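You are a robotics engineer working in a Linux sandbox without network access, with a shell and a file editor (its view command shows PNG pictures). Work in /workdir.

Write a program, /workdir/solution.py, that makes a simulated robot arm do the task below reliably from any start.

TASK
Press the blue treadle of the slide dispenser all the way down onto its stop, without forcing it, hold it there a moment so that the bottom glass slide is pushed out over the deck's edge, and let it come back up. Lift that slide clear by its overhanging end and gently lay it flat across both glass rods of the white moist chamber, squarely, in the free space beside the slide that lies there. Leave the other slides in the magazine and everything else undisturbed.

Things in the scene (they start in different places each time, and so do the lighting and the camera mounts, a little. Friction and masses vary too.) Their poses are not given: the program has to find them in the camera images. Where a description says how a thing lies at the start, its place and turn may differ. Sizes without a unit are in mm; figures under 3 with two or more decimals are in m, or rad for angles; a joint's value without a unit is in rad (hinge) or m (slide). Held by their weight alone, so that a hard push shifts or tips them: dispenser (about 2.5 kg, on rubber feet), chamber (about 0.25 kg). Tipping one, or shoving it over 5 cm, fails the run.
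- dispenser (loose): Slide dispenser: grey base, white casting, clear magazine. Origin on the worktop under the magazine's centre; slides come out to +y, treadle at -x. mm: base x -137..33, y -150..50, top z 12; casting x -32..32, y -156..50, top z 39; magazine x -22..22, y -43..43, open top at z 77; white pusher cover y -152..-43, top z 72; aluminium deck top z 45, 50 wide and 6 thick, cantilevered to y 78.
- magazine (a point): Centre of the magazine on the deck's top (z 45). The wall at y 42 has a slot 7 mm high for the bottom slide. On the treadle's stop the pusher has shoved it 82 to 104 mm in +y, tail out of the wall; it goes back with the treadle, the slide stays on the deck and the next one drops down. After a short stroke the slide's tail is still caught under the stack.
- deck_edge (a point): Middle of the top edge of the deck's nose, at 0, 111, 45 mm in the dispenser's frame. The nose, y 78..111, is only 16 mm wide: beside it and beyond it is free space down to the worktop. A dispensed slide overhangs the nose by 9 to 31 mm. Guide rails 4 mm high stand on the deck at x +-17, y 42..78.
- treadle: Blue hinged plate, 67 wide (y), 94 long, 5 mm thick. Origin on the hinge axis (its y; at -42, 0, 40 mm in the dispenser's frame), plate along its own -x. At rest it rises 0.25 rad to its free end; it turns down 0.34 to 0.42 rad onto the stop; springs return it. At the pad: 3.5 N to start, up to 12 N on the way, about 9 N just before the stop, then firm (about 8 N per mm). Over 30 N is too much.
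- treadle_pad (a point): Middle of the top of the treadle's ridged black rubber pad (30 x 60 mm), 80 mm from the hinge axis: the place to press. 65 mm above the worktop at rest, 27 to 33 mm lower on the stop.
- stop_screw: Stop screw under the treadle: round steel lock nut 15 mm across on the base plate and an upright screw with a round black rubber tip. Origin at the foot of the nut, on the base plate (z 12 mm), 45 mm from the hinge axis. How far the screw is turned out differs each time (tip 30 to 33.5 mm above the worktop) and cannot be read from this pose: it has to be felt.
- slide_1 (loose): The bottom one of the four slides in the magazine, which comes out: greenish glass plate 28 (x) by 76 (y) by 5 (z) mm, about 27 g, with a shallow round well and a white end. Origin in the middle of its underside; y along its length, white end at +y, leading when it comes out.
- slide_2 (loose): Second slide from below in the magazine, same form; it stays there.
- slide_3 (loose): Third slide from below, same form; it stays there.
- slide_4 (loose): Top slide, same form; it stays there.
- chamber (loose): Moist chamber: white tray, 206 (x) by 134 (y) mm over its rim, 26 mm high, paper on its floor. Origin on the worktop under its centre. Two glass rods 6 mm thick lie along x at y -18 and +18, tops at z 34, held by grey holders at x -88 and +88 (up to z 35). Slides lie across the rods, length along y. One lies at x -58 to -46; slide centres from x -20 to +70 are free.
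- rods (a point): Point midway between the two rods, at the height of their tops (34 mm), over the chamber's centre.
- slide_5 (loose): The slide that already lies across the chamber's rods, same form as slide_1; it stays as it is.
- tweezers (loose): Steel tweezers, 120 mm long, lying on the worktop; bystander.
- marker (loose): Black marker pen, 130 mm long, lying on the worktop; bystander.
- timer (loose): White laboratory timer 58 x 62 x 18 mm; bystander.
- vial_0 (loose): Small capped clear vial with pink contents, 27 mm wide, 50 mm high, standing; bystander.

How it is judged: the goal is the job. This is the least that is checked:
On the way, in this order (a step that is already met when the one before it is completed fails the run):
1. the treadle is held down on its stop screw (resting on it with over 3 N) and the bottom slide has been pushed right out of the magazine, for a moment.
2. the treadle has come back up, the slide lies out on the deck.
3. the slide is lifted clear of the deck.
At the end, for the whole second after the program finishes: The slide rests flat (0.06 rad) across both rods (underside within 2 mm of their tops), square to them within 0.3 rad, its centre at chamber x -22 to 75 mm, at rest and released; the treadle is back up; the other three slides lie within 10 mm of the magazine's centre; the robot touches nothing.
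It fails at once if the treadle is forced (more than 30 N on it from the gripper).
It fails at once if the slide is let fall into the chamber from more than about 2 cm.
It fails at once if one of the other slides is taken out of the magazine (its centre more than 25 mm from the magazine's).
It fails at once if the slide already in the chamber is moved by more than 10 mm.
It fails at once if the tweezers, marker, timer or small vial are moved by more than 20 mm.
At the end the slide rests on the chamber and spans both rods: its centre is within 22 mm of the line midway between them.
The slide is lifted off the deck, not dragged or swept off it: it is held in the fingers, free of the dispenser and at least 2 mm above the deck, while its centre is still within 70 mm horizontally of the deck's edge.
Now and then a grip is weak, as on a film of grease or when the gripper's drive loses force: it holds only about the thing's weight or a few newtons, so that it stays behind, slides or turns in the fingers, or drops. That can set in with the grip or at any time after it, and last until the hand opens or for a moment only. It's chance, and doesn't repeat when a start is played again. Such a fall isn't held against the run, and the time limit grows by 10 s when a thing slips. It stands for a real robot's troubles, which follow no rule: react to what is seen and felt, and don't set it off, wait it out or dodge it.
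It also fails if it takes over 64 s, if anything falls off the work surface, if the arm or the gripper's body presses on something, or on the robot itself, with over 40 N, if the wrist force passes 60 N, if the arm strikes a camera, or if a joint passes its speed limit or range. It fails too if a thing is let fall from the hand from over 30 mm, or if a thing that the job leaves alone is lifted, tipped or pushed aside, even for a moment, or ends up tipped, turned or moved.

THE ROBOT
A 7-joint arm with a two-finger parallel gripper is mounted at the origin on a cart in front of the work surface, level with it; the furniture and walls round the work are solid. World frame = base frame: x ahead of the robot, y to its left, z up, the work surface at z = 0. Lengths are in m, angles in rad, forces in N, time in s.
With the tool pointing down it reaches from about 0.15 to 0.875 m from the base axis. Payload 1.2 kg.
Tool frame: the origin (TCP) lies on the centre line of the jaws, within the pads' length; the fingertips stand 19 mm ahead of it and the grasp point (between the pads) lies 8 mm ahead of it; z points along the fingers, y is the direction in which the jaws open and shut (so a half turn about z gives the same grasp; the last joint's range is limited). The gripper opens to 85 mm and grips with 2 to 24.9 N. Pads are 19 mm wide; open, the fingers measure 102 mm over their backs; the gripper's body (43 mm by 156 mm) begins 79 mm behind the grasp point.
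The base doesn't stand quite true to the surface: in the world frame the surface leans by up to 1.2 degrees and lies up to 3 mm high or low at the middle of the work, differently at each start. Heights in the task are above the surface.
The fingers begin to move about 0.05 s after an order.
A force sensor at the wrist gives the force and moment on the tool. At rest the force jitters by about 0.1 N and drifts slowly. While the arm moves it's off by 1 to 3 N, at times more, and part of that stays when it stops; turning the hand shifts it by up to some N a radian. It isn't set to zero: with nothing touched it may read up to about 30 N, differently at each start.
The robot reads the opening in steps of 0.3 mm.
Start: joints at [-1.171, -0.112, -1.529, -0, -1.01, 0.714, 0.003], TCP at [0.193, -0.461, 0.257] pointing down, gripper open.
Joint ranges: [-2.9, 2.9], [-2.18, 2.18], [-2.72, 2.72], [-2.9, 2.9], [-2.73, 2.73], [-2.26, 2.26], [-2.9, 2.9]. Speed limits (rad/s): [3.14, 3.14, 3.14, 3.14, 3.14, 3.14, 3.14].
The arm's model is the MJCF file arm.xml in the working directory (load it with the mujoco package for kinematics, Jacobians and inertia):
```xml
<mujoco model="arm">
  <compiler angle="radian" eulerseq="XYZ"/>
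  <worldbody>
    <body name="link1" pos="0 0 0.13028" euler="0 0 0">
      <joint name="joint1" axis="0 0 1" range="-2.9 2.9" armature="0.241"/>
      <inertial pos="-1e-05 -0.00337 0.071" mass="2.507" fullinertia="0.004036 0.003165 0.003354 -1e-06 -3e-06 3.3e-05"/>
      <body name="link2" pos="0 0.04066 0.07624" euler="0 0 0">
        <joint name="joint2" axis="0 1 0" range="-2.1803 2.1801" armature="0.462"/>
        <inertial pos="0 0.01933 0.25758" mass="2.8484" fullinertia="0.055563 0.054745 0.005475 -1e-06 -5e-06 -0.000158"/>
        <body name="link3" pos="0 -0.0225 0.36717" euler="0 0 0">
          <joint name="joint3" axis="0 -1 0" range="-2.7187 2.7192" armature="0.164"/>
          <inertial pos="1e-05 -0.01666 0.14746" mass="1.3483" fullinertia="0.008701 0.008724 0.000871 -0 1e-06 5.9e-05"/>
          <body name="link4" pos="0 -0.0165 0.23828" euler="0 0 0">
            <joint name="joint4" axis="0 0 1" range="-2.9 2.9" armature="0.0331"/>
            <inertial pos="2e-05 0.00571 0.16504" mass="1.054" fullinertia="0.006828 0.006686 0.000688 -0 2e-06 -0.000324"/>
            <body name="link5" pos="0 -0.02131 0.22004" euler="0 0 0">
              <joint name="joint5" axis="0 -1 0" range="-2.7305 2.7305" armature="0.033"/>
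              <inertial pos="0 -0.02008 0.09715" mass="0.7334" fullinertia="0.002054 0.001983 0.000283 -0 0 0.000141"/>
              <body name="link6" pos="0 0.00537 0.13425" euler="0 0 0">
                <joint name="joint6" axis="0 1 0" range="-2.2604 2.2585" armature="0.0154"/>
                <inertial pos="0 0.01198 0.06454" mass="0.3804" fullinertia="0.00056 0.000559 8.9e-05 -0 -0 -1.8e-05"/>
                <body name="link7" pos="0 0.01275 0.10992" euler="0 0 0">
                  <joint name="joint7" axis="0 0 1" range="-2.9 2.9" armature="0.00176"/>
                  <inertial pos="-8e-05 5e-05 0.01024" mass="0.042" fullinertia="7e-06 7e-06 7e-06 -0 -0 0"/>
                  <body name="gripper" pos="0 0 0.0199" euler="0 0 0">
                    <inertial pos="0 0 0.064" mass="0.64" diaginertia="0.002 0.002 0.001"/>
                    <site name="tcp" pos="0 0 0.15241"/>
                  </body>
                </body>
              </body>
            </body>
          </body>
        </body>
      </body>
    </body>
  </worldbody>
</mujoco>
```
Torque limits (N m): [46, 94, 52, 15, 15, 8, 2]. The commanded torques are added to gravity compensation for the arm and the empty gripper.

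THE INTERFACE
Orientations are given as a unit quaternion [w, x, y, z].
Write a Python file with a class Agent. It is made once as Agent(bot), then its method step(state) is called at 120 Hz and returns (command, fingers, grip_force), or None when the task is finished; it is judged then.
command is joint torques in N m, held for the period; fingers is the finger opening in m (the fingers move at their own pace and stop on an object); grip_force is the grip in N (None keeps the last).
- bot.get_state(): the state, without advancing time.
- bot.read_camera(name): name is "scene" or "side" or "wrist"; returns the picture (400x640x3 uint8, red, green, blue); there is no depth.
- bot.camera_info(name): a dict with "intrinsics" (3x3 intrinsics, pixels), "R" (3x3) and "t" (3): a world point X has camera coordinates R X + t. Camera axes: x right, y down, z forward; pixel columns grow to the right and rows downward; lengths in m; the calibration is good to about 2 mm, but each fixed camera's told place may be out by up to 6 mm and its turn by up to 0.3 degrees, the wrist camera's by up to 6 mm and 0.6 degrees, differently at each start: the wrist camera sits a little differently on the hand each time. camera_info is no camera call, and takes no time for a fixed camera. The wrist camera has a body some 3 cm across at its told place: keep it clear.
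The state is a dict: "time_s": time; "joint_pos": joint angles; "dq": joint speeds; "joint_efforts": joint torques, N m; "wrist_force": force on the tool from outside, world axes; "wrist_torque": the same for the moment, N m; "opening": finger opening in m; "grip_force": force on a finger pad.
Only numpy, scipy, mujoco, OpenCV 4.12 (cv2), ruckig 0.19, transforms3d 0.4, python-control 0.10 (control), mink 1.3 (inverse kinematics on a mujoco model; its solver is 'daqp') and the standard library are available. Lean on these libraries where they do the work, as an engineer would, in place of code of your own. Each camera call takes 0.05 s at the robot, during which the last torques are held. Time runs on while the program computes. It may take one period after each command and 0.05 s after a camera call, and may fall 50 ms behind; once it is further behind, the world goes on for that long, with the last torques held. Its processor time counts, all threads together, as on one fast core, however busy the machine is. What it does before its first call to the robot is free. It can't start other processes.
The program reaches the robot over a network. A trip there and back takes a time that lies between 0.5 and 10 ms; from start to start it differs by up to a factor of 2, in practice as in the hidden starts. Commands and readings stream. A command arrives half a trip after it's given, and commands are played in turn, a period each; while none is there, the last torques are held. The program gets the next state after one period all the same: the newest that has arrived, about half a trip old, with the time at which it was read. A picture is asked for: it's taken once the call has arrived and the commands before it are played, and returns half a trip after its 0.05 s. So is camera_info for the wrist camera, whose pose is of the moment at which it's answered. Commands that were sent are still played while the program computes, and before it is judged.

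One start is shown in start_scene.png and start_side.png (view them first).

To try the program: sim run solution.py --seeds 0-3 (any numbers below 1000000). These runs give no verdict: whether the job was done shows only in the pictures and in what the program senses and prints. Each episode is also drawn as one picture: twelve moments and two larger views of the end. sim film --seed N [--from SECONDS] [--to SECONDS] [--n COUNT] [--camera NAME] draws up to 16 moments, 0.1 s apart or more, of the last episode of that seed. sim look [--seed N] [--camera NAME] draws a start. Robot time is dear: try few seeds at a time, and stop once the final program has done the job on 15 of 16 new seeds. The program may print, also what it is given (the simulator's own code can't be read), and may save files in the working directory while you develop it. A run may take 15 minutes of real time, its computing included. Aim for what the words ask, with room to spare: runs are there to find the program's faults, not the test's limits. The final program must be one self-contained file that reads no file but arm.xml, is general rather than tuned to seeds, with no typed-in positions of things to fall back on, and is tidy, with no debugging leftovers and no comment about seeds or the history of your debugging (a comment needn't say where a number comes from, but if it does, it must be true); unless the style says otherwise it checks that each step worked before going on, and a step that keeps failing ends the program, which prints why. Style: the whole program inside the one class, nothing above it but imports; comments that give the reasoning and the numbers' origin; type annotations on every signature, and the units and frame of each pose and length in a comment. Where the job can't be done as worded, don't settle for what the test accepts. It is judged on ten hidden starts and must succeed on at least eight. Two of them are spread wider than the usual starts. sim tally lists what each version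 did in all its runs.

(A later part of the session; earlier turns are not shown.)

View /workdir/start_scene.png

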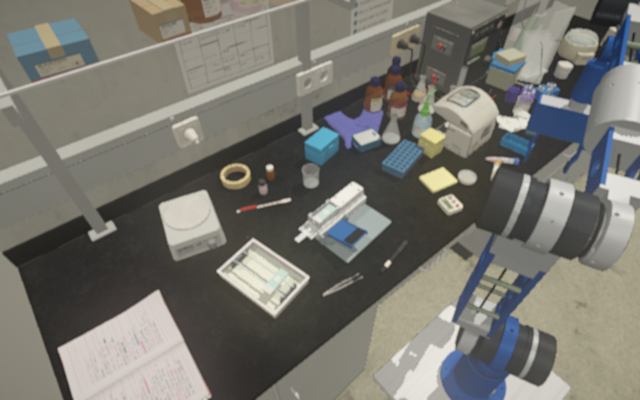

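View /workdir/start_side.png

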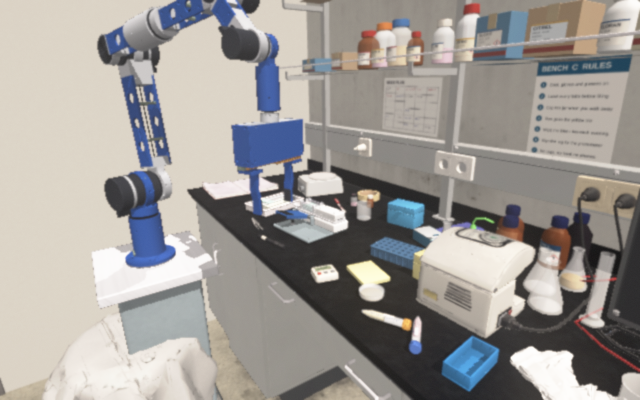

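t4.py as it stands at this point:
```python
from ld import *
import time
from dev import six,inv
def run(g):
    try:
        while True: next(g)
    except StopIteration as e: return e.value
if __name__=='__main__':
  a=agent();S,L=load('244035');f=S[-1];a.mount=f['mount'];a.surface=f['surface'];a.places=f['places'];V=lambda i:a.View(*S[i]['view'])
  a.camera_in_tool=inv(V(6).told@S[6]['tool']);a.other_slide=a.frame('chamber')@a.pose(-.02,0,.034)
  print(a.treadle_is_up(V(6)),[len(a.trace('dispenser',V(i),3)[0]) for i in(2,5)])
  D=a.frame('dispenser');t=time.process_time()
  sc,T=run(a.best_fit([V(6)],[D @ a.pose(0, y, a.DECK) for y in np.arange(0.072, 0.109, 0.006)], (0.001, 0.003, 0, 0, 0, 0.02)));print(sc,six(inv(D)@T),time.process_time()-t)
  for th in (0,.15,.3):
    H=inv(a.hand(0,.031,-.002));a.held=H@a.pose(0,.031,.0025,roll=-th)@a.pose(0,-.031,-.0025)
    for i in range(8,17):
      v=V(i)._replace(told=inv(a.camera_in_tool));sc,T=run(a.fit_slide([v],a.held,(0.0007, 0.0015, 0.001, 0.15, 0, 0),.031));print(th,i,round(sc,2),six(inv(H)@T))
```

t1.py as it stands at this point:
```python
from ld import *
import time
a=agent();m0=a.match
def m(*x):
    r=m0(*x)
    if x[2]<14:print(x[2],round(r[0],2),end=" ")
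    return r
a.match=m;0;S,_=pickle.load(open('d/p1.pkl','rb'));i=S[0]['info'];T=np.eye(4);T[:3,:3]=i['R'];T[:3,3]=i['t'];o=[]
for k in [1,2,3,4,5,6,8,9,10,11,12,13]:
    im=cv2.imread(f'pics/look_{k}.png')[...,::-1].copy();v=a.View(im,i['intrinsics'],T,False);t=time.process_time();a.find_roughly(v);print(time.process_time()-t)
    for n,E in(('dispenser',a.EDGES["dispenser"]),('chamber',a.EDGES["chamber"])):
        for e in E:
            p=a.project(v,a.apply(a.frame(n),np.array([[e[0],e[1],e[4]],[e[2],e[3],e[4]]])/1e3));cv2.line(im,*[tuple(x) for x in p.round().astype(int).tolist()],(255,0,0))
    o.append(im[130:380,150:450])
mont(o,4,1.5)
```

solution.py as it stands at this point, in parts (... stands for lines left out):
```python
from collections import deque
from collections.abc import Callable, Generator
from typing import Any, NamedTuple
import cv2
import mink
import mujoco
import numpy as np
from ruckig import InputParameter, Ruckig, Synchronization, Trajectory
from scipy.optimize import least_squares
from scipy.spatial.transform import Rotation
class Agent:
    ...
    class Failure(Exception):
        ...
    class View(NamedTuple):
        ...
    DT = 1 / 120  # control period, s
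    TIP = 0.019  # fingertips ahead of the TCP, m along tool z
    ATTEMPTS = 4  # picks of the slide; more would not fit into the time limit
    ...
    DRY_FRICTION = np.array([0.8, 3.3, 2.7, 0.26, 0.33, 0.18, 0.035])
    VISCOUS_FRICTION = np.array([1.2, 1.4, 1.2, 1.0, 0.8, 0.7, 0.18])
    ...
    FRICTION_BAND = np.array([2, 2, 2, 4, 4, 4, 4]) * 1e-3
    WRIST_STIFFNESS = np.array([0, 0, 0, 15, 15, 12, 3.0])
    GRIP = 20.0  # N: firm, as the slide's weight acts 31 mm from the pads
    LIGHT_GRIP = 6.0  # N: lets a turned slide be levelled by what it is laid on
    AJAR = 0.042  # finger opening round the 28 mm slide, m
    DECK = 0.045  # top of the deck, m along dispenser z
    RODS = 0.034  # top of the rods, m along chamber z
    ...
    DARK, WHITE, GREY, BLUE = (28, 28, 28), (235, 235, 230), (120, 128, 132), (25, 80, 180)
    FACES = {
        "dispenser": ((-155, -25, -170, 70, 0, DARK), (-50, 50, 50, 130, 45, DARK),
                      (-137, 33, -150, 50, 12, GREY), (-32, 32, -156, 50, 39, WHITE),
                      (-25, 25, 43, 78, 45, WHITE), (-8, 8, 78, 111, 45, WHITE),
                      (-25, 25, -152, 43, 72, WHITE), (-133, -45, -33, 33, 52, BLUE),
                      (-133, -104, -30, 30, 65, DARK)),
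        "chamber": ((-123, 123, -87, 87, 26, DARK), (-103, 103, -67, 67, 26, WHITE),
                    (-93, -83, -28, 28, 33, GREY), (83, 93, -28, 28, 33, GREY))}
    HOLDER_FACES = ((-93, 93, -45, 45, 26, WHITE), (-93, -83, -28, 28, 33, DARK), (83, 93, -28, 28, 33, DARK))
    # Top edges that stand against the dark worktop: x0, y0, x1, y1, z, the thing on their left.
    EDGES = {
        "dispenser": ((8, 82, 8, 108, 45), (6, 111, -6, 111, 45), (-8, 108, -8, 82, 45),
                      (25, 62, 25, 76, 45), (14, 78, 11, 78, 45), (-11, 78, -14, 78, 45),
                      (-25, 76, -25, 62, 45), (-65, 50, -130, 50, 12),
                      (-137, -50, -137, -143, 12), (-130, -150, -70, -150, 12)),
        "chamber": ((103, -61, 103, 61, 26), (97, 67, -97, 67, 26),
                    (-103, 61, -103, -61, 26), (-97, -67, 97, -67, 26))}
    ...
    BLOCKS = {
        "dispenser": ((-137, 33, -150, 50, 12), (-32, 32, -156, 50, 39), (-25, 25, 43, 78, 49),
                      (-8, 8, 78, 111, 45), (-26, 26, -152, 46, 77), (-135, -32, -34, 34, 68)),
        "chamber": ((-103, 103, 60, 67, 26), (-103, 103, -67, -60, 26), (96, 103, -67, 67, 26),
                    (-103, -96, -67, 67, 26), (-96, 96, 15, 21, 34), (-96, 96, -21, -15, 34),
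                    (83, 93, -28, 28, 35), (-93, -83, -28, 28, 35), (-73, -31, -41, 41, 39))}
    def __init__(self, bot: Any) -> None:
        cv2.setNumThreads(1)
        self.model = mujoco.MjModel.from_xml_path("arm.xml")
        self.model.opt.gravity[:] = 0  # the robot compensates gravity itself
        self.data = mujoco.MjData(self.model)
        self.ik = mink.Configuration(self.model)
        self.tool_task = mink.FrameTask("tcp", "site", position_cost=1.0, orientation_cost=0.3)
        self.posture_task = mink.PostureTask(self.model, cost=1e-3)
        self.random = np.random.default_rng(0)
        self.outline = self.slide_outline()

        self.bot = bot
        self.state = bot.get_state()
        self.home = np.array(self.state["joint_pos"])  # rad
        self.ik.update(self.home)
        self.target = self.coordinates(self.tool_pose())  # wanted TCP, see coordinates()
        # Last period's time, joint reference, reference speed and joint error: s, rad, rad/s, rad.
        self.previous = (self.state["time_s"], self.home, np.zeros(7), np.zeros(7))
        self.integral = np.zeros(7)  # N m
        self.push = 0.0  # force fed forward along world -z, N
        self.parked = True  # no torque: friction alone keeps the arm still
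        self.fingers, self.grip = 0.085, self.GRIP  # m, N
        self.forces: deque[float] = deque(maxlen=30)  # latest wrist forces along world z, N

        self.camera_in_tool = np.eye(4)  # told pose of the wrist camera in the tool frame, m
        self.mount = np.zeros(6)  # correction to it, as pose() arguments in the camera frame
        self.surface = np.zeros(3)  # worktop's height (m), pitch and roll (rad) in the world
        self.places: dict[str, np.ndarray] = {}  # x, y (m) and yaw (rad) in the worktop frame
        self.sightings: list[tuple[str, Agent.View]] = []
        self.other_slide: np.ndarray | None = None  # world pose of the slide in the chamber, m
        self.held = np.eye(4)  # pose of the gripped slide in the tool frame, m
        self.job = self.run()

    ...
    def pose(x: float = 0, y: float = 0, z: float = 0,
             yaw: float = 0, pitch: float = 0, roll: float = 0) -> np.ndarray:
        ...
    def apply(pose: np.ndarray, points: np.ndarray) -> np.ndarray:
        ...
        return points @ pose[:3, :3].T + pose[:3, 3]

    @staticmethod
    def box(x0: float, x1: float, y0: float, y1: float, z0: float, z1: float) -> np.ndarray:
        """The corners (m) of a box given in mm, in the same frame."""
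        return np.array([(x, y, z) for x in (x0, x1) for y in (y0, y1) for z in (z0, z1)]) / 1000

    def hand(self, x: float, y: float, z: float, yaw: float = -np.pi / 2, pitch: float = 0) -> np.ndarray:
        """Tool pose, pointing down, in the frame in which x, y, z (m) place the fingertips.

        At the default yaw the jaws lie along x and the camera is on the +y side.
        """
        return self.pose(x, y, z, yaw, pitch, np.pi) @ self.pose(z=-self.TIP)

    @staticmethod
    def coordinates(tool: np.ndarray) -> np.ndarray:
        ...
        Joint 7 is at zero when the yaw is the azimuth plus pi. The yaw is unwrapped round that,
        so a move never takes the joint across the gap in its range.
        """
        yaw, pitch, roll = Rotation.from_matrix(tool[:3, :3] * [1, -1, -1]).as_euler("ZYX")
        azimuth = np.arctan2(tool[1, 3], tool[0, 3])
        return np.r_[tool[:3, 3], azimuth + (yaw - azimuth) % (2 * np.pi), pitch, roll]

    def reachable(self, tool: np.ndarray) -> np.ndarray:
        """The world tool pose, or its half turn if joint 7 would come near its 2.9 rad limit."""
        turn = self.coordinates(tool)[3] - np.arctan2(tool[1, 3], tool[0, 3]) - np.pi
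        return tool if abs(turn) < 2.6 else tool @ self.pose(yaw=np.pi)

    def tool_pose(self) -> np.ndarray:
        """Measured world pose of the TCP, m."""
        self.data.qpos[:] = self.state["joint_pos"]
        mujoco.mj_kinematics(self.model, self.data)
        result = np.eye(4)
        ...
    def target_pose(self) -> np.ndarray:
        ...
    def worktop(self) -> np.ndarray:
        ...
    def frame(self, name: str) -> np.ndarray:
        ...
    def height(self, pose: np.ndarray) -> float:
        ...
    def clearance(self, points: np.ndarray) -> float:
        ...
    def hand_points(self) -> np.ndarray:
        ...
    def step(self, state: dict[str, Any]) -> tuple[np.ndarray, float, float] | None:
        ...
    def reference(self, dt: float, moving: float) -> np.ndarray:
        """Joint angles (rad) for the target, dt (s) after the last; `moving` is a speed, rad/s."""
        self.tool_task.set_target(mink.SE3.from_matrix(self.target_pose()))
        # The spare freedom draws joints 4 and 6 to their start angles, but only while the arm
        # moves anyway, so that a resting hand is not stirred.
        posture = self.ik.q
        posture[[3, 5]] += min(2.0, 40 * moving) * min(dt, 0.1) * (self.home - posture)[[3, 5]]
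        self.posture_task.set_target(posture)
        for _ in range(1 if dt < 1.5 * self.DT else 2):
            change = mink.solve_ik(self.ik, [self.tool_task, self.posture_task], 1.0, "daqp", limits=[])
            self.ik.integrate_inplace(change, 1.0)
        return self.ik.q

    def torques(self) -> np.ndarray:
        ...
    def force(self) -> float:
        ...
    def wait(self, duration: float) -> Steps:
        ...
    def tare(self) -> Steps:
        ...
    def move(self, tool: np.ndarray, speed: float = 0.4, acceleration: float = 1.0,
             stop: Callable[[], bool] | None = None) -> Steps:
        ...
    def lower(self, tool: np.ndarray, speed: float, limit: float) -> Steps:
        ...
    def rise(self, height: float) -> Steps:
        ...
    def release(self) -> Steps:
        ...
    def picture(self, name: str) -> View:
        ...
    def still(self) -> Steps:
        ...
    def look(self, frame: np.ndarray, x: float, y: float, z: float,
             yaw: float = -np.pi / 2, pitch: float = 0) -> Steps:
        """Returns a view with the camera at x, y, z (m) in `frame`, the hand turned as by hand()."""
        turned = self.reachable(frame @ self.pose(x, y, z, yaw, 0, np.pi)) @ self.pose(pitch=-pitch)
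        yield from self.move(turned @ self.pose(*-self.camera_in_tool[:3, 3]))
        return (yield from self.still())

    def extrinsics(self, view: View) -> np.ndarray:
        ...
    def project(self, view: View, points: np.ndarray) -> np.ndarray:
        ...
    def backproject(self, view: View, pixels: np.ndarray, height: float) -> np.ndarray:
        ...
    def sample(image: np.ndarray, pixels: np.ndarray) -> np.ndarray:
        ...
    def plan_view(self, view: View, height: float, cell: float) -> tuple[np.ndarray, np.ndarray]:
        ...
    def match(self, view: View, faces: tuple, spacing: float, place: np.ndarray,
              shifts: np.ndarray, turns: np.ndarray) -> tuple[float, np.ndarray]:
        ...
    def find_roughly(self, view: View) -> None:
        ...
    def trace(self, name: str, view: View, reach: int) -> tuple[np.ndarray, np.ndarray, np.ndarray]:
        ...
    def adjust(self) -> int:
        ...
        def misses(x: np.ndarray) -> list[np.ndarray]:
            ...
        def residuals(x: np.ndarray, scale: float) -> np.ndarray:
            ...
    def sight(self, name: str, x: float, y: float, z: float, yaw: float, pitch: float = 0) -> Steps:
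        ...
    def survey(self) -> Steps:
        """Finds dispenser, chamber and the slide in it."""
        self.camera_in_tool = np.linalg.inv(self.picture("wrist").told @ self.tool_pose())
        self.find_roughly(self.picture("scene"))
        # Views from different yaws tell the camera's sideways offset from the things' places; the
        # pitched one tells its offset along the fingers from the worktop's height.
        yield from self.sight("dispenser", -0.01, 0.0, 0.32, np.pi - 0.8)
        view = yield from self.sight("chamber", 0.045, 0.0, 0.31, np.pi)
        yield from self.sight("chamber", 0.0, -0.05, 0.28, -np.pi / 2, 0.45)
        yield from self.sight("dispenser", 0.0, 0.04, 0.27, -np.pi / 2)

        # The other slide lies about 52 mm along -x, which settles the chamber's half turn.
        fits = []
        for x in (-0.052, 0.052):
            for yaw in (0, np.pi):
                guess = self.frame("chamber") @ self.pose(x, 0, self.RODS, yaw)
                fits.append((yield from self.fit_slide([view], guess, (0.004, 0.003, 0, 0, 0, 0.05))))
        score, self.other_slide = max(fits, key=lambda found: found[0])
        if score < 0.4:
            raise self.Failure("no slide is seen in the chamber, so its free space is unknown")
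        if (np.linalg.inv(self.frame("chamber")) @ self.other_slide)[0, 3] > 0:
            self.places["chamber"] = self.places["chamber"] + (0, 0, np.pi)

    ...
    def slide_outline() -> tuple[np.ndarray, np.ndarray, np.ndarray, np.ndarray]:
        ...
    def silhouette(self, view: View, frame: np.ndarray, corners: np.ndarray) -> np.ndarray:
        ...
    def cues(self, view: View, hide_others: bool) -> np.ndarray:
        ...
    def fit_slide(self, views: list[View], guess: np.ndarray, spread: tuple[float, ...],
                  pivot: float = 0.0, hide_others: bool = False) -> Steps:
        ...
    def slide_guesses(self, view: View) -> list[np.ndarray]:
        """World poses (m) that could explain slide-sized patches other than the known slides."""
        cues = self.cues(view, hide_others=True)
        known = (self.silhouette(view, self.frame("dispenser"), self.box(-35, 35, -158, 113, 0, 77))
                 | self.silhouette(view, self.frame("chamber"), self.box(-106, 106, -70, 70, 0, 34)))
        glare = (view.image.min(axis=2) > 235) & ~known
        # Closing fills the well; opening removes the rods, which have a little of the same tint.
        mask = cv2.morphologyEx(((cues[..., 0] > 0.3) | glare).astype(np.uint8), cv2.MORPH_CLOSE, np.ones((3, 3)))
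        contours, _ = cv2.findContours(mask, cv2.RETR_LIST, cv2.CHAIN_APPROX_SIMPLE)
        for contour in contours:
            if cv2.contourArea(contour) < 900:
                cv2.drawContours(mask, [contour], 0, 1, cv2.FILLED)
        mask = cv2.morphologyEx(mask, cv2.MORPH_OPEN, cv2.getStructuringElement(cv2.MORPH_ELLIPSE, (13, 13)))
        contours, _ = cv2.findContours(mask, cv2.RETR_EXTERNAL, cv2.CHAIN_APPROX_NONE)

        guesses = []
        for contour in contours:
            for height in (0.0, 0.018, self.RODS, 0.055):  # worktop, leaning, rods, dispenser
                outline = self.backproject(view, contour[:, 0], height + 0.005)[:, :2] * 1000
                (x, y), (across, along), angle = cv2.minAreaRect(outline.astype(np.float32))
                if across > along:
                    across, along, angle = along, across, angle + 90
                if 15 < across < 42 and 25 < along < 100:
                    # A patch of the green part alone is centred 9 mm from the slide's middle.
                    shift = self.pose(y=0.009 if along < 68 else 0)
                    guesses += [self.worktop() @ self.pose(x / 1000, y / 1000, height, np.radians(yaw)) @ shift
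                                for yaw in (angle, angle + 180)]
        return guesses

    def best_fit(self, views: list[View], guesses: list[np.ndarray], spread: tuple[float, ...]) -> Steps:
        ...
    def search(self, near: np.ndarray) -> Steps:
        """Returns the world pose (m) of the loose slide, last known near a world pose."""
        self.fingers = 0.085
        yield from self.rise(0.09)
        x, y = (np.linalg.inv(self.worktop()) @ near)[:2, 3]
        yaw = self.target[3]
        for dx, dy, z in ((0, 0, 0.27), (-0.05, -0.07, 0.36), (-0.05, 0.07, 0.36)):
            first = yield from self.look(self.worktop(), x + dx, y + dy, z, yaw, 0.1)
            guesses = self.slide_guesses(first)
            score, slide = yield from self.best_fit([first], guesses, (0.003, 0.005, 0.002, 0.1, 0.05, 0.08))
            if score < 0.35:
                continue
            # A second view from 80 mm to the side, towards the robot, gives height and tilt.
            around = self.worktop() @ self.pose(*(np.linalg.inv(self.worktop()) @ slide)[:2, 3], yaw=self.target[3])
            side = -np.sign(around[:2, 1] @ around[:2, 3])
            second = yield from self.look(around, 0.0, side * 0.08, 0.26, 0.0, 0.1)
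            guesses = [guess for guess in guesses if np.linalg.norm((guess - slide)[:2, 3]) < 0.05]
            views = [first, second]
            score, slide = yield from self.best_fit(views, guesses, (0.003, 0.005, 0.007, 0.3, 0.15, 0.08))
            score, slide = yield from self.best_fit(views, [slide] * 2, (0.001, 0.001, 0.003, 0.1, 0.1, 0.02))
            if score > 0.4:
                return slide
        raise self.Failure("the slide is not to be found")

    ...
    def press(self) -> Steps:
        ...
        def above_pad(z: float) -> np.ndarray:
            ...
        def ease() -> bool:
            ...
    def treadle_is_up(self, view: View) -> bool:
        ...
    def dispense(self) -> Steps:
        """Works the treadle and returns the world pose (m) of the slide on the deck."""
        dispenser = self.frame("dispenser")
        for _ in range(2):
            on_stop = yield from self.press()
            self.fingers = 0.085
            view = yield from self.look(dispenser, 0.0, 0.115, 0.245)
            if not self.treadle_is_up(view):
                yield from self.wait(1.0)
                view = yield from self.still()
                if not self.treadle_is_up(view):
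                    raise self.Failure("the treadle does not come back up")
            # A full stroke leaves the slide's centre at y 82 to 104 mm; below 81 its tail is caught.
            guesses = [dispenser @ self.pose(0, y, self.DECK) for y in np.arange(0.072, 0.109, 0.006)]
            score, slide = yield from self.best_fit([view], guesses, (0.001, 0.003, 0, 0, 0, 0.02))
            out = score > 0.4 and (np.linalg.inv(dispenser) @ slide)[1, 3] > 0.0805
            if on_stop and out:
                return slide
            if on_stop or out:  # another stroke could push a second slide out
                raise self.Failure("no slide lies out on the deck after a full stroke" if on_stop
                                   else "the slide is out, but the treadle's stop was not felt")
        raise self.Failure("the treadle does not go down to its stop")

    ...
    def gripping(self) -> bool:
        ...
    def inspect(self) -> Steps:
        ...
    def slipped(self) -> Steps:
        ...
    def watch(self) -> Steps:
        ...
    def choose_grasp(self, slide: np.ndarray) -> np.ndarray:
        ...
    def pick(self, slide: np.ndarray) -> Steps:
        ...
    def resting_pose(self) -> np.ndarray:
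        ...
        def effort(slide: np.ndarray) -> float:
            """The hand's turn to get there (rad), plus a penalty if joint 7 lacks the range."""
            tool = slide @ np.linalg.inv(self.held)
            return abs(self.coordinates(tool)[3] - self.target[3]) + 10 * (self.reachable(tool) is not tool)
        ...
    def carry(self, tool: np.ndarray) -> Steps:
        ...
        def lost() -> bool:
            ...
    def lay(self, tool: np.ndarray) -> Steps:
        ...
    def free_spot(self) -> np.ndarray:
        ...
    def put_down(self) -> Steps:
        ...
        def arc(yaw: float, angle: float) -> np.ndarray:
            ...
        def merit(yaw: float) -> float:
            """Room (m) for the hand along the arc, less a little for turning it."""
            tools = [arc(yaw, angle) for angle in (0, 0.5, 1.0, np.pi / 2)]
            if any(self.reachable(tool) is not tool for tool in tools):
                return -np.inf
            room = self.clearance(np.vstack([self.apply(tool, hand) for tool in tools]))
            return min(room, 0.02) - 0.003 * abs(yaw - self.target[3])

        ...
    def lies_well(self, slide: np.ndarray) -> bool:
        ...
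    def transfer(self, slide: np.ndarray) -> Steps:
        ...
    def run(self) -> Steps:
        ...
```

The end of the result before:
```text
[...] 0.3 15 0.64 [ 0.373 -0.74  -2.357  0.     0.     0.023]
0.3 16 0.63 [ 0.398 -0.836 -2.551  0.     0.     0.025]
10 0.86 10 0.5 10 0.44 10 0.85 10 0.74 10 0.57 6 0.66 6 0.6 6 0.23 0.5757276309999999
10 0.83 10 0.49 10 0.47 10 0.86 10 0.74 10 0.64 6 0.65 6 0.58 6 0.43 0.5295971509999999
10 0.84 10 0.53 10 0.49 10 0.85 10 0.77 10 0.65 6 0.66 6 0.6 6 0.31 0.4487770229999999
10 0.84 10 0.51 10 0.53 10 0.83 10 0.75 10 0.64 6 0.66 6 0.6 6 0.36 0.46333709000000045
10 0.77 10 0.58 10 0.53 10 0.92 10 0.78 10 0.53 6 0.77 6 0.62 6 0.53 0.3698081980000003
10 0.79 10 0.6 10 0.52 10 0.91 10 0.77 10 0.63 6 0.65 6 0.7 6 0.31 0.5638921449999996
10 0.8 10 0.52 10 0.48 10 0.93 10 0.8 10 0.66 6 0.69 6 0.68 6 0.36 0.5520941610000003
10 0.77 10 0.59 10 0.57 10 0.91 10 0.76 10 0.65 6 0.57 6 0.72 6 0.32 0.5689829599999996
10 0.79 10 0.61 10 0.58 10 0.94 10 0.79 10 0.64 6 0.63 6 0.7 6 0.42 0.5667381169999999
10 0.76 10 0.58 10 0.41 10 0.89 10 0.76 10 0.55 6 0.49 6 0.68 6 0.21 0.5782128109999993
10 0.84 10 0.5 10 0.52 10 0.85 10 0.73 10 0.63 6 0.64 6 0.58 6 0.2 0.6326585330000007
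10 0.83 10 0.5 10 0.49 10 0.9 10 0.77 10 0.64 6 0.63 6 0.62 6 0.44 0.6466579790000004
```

```bash
cd /workdir; cat > t5.py <<'E'
from t4 import *
a=agent();S,L=load('244035');f=S[-1];a.mount=f['mount'];V=lambda i:a.View(*S[i]['view'])
a.camera_in_tool=inv(V(6).told@S[6]['tool']);H=inv(a.hand(0,.031,-.002));o=[]
for i in (8,9,11):
    v=V(i)._replace(told=inv(a.camera_in_tool));sc,T=run(a.fit_slide([v],H,(0.0007, 0.0015, 0.001, 0.15, 0, 0),.031))
    im=cv2.resize(v.image[235:395,280:390],None,fx=6,fy=6,interpolation=cv2.INTER_NEAREST)
    for X,c in((H,(255,0,0)),(T,(0,160,0))):
        for p in a.project(v,a.apply(X,a.outline[0])):cv2.circle(im,tuple(((p-(280,235)+.5)*6).astype(int).tolist()),2,c,-1)
    o.append(im)
    for r in (262,300,330,360):print(v.image[r,300:312].tolist())
mont(o,3,1)
E
python t5.py
```

View /workdir/m.png

```text
[[66, 69, 79], [67, 70, 81], [70, 71, 78], [78, 84, 94], [110, 113, 128], [134, 136, 148], [254, 254, 253], [255, 255, 255], [255, 255, 255], [255, 255, 255], [255, 255, 255], [255, 255, 255]]
[[65, 66, 76], [60, 63, 74], [61, 65, 74], [58, 61, 73], [61, 62, 73], [86, 98, 100], [229, 247, 242], [255, 255, 255], [255, 255, 255], [255, 255, 255], [255, 255, 255], [255, 255, 255]]
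[[33, 34, 34], [36, 35, 37], [38, 35, 38], [37, 35, 38], [39, 37, 38], [36, 39, 39], [186, 224, 211], [255, 255, 255], [255, 255, 255], [255, 255, 255], [255, 255, 255], [255, 255, 255]]
[[247, 245, 245], [247, 246, 246], [247, 245, 246], [247, 246, 245], [246, 245, 244], [249, 249, 249], [249, 250, 249], [253, 255, 254], [255, 255, 255], [255, 255, 255], [255, 255, 255], [255, 255, 255]]
[[60, 65, 70], [64, 68, 78], [65, 73, 78], [76, 82, 91], [100, 103, 119], [128, 128, 141], [253, 253, 252], [255, 255, 255], [255, 255, 255], [255, 255, 255], [255, 255, 255], [255, 255, 255]]
[[57, 56, 67], [55, 55, 67], [54, 55, 65], [59, 61, 68], [61, 61, 70], [85, 97, 95], [222, 245, 238], [255, 255, 255], [255, 255, 255], [255, 255, 255], [255, 255, 255], [255, 255, 255]]
[[38, 35, 34], [41, 37, 37], [36, 35, 36], [38, 37, 41], [34, 31, 35], [34, 31, 36], [176, 214, 200], [255, 255, 255], [255, 255, 255], [255, 255, 255], [255, 255, 255], [255, 255, 255]]
[[248, 247, 246], [244, 242, 241], [242, 241, 239], [243, 241, 241], [243, 241, 242], [244, 241, 241], [238, 240, 237], [251, 254, 253], [255, 255, 255], [255, 255, 255], [255, 255, 255], [255, 255, 255]]
[[22, 24, 29], [22, 26, 28], [24, 26, 28], [26, 30, 32], [39, 42, 47], [37, 39, 44], [132, 133, 126], [242, 242, 237], [243, 243, 237], [241, 242, 236], [242, 242, 238], [242, 242, 237]]
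[[23, 25, 26], [20, 21, 25], [17, 13, 17], [19, 24, 27], [19, 21, 26], [28, 33, 35], [95, 118, 111], [182, 223, 208], [182, 223, 211], [185, 225, 211], [184, 225, 211], [181, 221, 208]]
[[20, 18, 23], [13, 15, 14], [17, 20, 17], [5, 2, 7], [10, 11, 11], [15, 7, 10], [72, 94, 86], [171, 210, 195], [187, 225, 212], [186, 225, 211], [184, 225, 211], [185, 224, 211]]
[[10, 10, 12], [4, 6, 9], [7, 0, 6], [9, 9, 10], [13, 14, 14], [11, 16, 15], [26, 26, 23], [101, 126, 116], [184, 223, 209], [184, 222, 209], [180, 222, 207], [182, 223, 208]]
```

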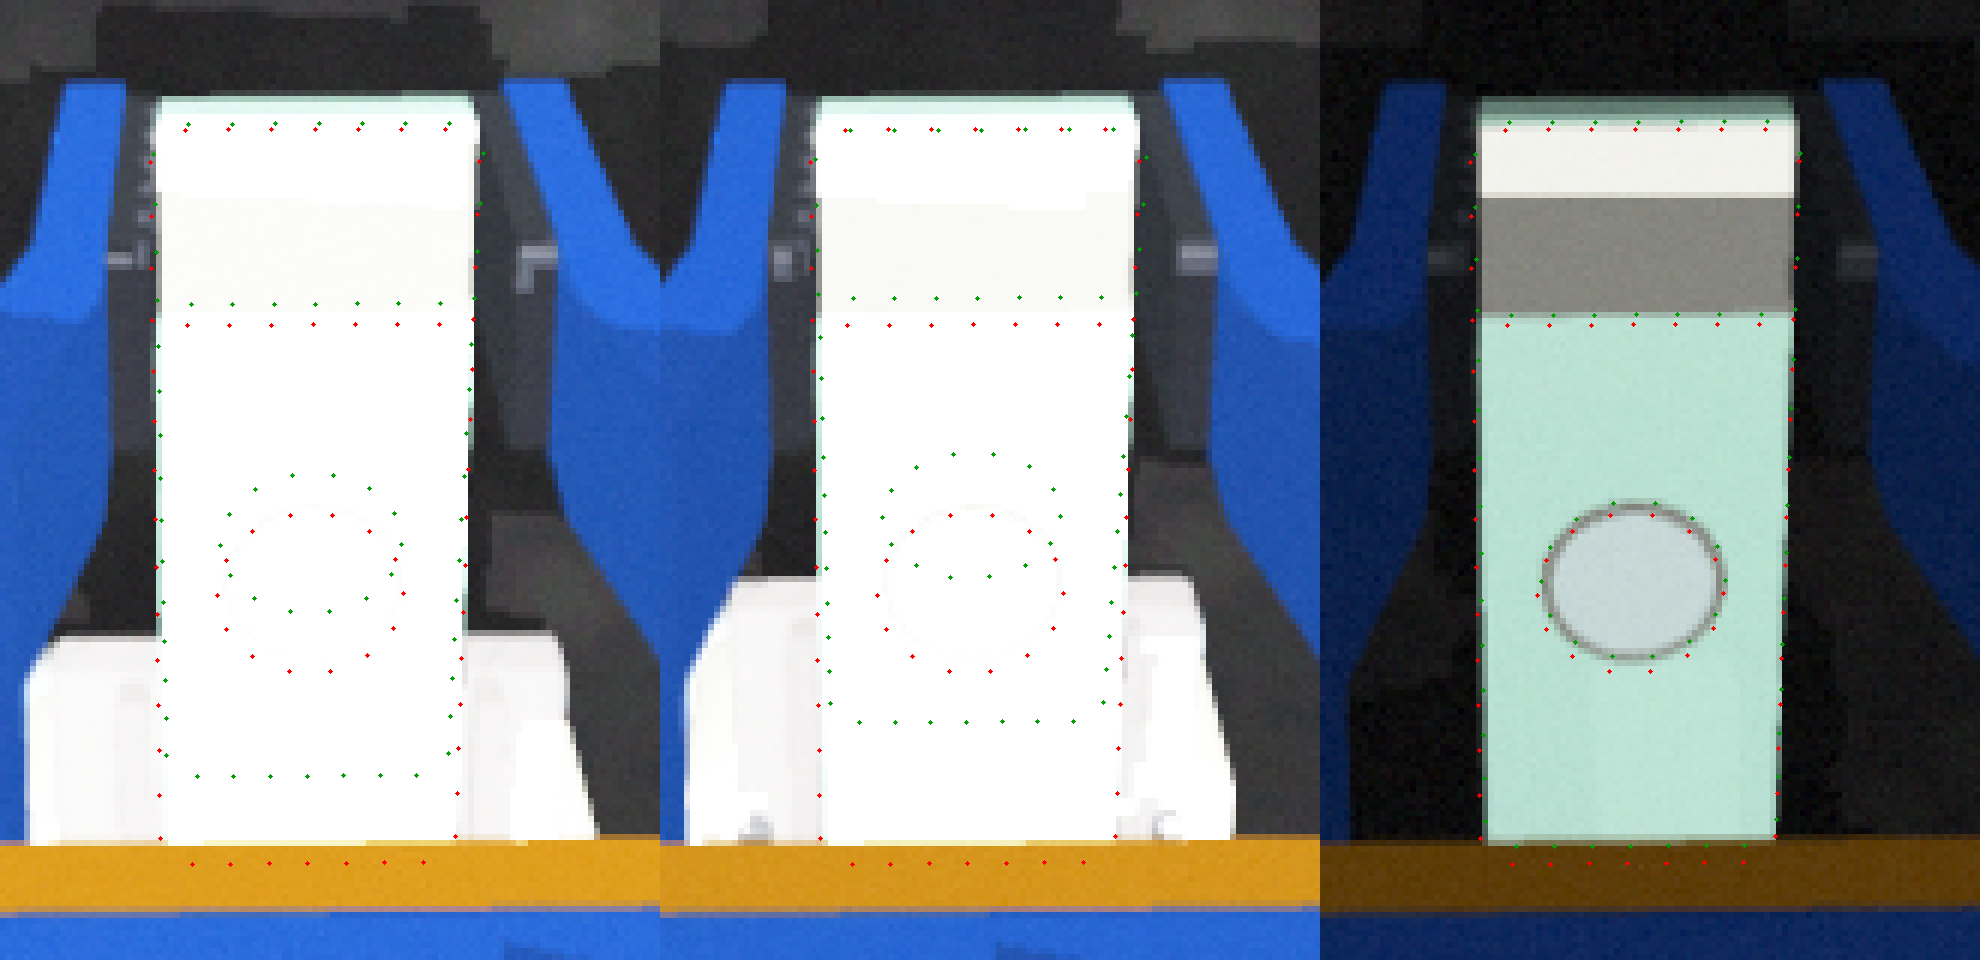

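```bash
cd /workdir; cat > ed.py <<'E'
def edit(pairs,fn='/workdir/solution.py'):
    s=open(fn).read()
    for a,b in pairs:
        assert s.count(a)==1,(s.count(a),a)
        s=s.replace(a,b)
    open(fn,'w').write(s)
E
python - <<'E'
from ed import edit
edit([
("HOLDER_FACES = ((-93, 93, -45, 45, 26, WHITE), (-93, -83, -28, 28, 33, DARK), (83, 93, -28, 28, 33, DARK))",
 "HOLDER_FACES = ((-93, -83, -62, 62, 26, WHITE), (-93, -83, -28, 28, 33, DARK),\n                    (83, 93, -62, 62, 26, WHITE), (83, 93, -28, 28, 33, DARK))"),
("z: float, yaw: float = -np.pi / 2, pitch: float = 0) -> np.ndarray:","z: float, yaw: float = np.pi / 2, pitch: float = 0) -> np.ndarray:"),
("At the default yaw the jaws lie along x and the camera is on the +y side.","At the default yaw the jaws lie along x and the camera is on the -y side. There it looks\n        down on a slide held by its +y end, and the white dispenser keeps it from overexposing."),
('''    def reachable(self, tool: np.ndarray) -> np.ndarray:
        """The world tool pose, or its half turn if joint 7 would come near its 2.9 rad limit."""
        turn = self.coordinates(tool)[3] - np.arctan2(tool[1, 3], tool[0, 3]) - np.pi
        return tool if abs(turn) < 2.6 else tool @ self.pose(yaw=np.pi)
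''','''    def wrist_angle(self, tool: np.ndarray) -> float:
        """Joint 7's angle (rad) at a world tool pose; exact when the tool points straight down."""
        return float(np.arctan2(tool[1, 3], tool[0, 3]) + np.pi - self.coordinates(tool)[3])

    def in_range(self, tool: np.ndarray) -> bool:
        """Whether a world tool pose leaves joint 7 short of its 2.9 rad limit; a lean takes more."""
        return abs(self.wrist_angle(tool)) + np.hypot(tool[0, 2], tool[1, 2]) < 2.8

    def reachable(self, tool: np.ndarray) -> np.ndarray:
        """The world tool pose, or the same grasp half a turn round if joint 7 needs it."""
        return tool if self.in_range(tool) else tool @ self.pose(yaw=np.pi)
'''),
("        self.random =","        self.limits = [mink.ConfigurationLimit(self.model, min_distance_from_limits=0.04)]\n        self.random ="),
('1.0, "daqp", limits=[])','1.0, "daqp",\n                                   limits=self.limits)'),
("yaw: float = -np.pi / 2, pitch: float = 0) -> Steps:","yaw: float = np.pi / 2, pitch: float = 0) -> Steps:"),
('''        turned = self.reachable(frame @ self.pose(x, y, z, yaw, 0, np.pi)) @ self.pose(pitch=-pitch)
''','''        turned = frame @ self.pose(x, y, z, yaw, 0, np.pi)
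        angle = self.wrist_angle(turned)  # a view's yaw is not critical, so it gives way to joint 7
        turned = turned @ self.pose(yaw=np.clip(angle, -2.4, 2.4) - angle, pitch=-pitch)
'''),
('''        yield from self.sight("dispenser", -0.01, 0.0, 0.32, np.pi - 0.8)
        view = yield from self.sight("chamber", 0.045, 0.0, 0.31, np.pi)
        yield from self.sight("chamber", 0.0, -0.05, 0.28, -np.pi / 2, 0.45)
        yield from self.sight("dispenser", 0.0, 0.04, 0.27, -np.pi / 2)
''','''        yield from self.sight("dispenser", 0.0, 0.02, 0.31, np.pi + 0.3)
        view = yield from self.sight("chamber", 0.0, -0.01, 0.30, np.pi / 2 + 0.3)
        yield from self.sight("chamber", -0.06, 0.0, 0.30, np.pi, 0.4)
        yield from self.sight("dispenser", 0.0, 0.02, 0.28, np.pi / 2, 0.12)
'''),
("self.look(dispenser, 0.0, 0.115, 0.245)","self.look(dispenser, 0.0, 0.06, 0.25, pitch=0.1)"),
("np.arange(0.072, 0.109, 0.006)","(0.075, 0.084, 0.093, 0.102)"),
("(0.001, 0.003, 0, 0, 0, 0.02)","(0.001, 0.004, 0, 0, 0, 0.02)"),
("for height in (0.0, 0.018, self.RODS, 0.055):  # worktop, leaning, rods, dispenser","for height in (0.0, self.RODS):"),
("(0.003, 0.005, 0.002, 0.1, 0.05, 0.08))","(0.003, 0.005, 0.005, 0.15, 0.05, 0.08))"),
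('''            guesses = [guess for guess in guesses if np.linalg.norm((guess - slide)[:2, 3]) < 0.05]
''','''            pixel = self.project(first, slide[None, :3, 3])
            guesses = [slide.copy() for _ in range(5)]
            for guess, height in zip(guesses, (0.0, 0.017, 0.034, 0.05, 0.07)):  # up to the dispenser's top
                guess[:3, 3] = self.apply(self.worktop(), self.backproject(first, pixel, height))[0]
'''),
("(0.003, 0.005, 0.007, 0.3, 0.15, 0.08)","(0.002, 0.003, 0.006, 0.3, 0.15, 0.05)"),
("10 * (self.reachable(tool) is not tool)","10 * (not self.in_range(tool))"),
("if any(self.reachable(tool) is not tool for tool in tools):","if not all(self.in_range(tool) for tool in tools):"),
])
E
python t1.py;  sim run dev.py --seeds 1; python ld.py
```

View /workdir/m.png

View /workdir/g.png

```text
10 0.86 10 0.5 10 0.44 10 0.85 10 0.74 10 0.57 6 0.83 6 0.27 6 0.17 0.610955369
10 0.83 10 0.49 10 0.47 10 0.86 10 0.74 10 0.64 6 0.76 6 0.28 6 0.4 0.6163373430000005
10 0.84 10 0.53 10 0.49 10 0.85 10 0.77 10 0.65 6 0.75 6 0.3 6 0.4 0.6215280169999993
10 0.84 10 0.51 10 0.53 10 0.83 10 0.75 10 0.64 6 0.85 6 0.33 6 0.39 0.6020967079999995
10 0.77 10 0.58 10 0.53 10 0.92 10 0.78 10 0.53 6 0.85 6 0.27 6 0.31 0.5966822540000001
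10 0.79 10 0.6 10 0.52 10 0.91 10 0.77 10 0.63 6 0.71 6 0.31 6 0.23 0.6075490889999999
10 0.8 10 0.52 10 0.48 10 0.93 10 0.8 10 0.66 6 0.73 6 0.3 6 0.35 0.5944330280000001
10 0.77 10 0.59 10 0.57 10 0.91 10 0.76 10 0.65 6 0.67 6 0.34 6 0.26 0.6030738550000008
10 0.79 10 0.61 10 0.58 10 0.94 10 0.79 10 0.64 6 0.7 6 0.37 6 0.35 0.5981644579999994
10 0.76 10 0.58 10 0.41 10 0.89 10 0.76 10 0.55 6 0.53 6 0.25 6 -0.05 0.611607308
10 0.84 10 0.5 10 0.52 10 0.85 10 0.73 10 0.63 6 0.82 6 0.28 6 0.04 0.6172441919999994
10 0.83 10 0.5 10 0.49 10 0.9 10 0.77 10 0.64 6 0.69 6 0.31 6 0.39 0.6079984390000011
seed 1: ran (9.96 s, 0.35 s of it while the program computed)
  peaks (forces smoothed over 0.04 s; joint_speed as a share of its limit): {'wrist_N': 1.95, 'joint_speed': 0.67}
  printed:
    tag 62889_18227
    8.0 adj [99, 60, 60, 81] mount [-3.585  3.69   0.544 -5.537 -2.345 -2.956] surf [ 7.167 14.897  5.539] [ 0.631 -0.097 -0.152] [ 0.5    0.272 -0.123]
    Stopped: no slide is seen in the chamber, so its free space is unknown.
seed 1 drawn, picture: /workdir/pics/film_6_1.png
1 run
```

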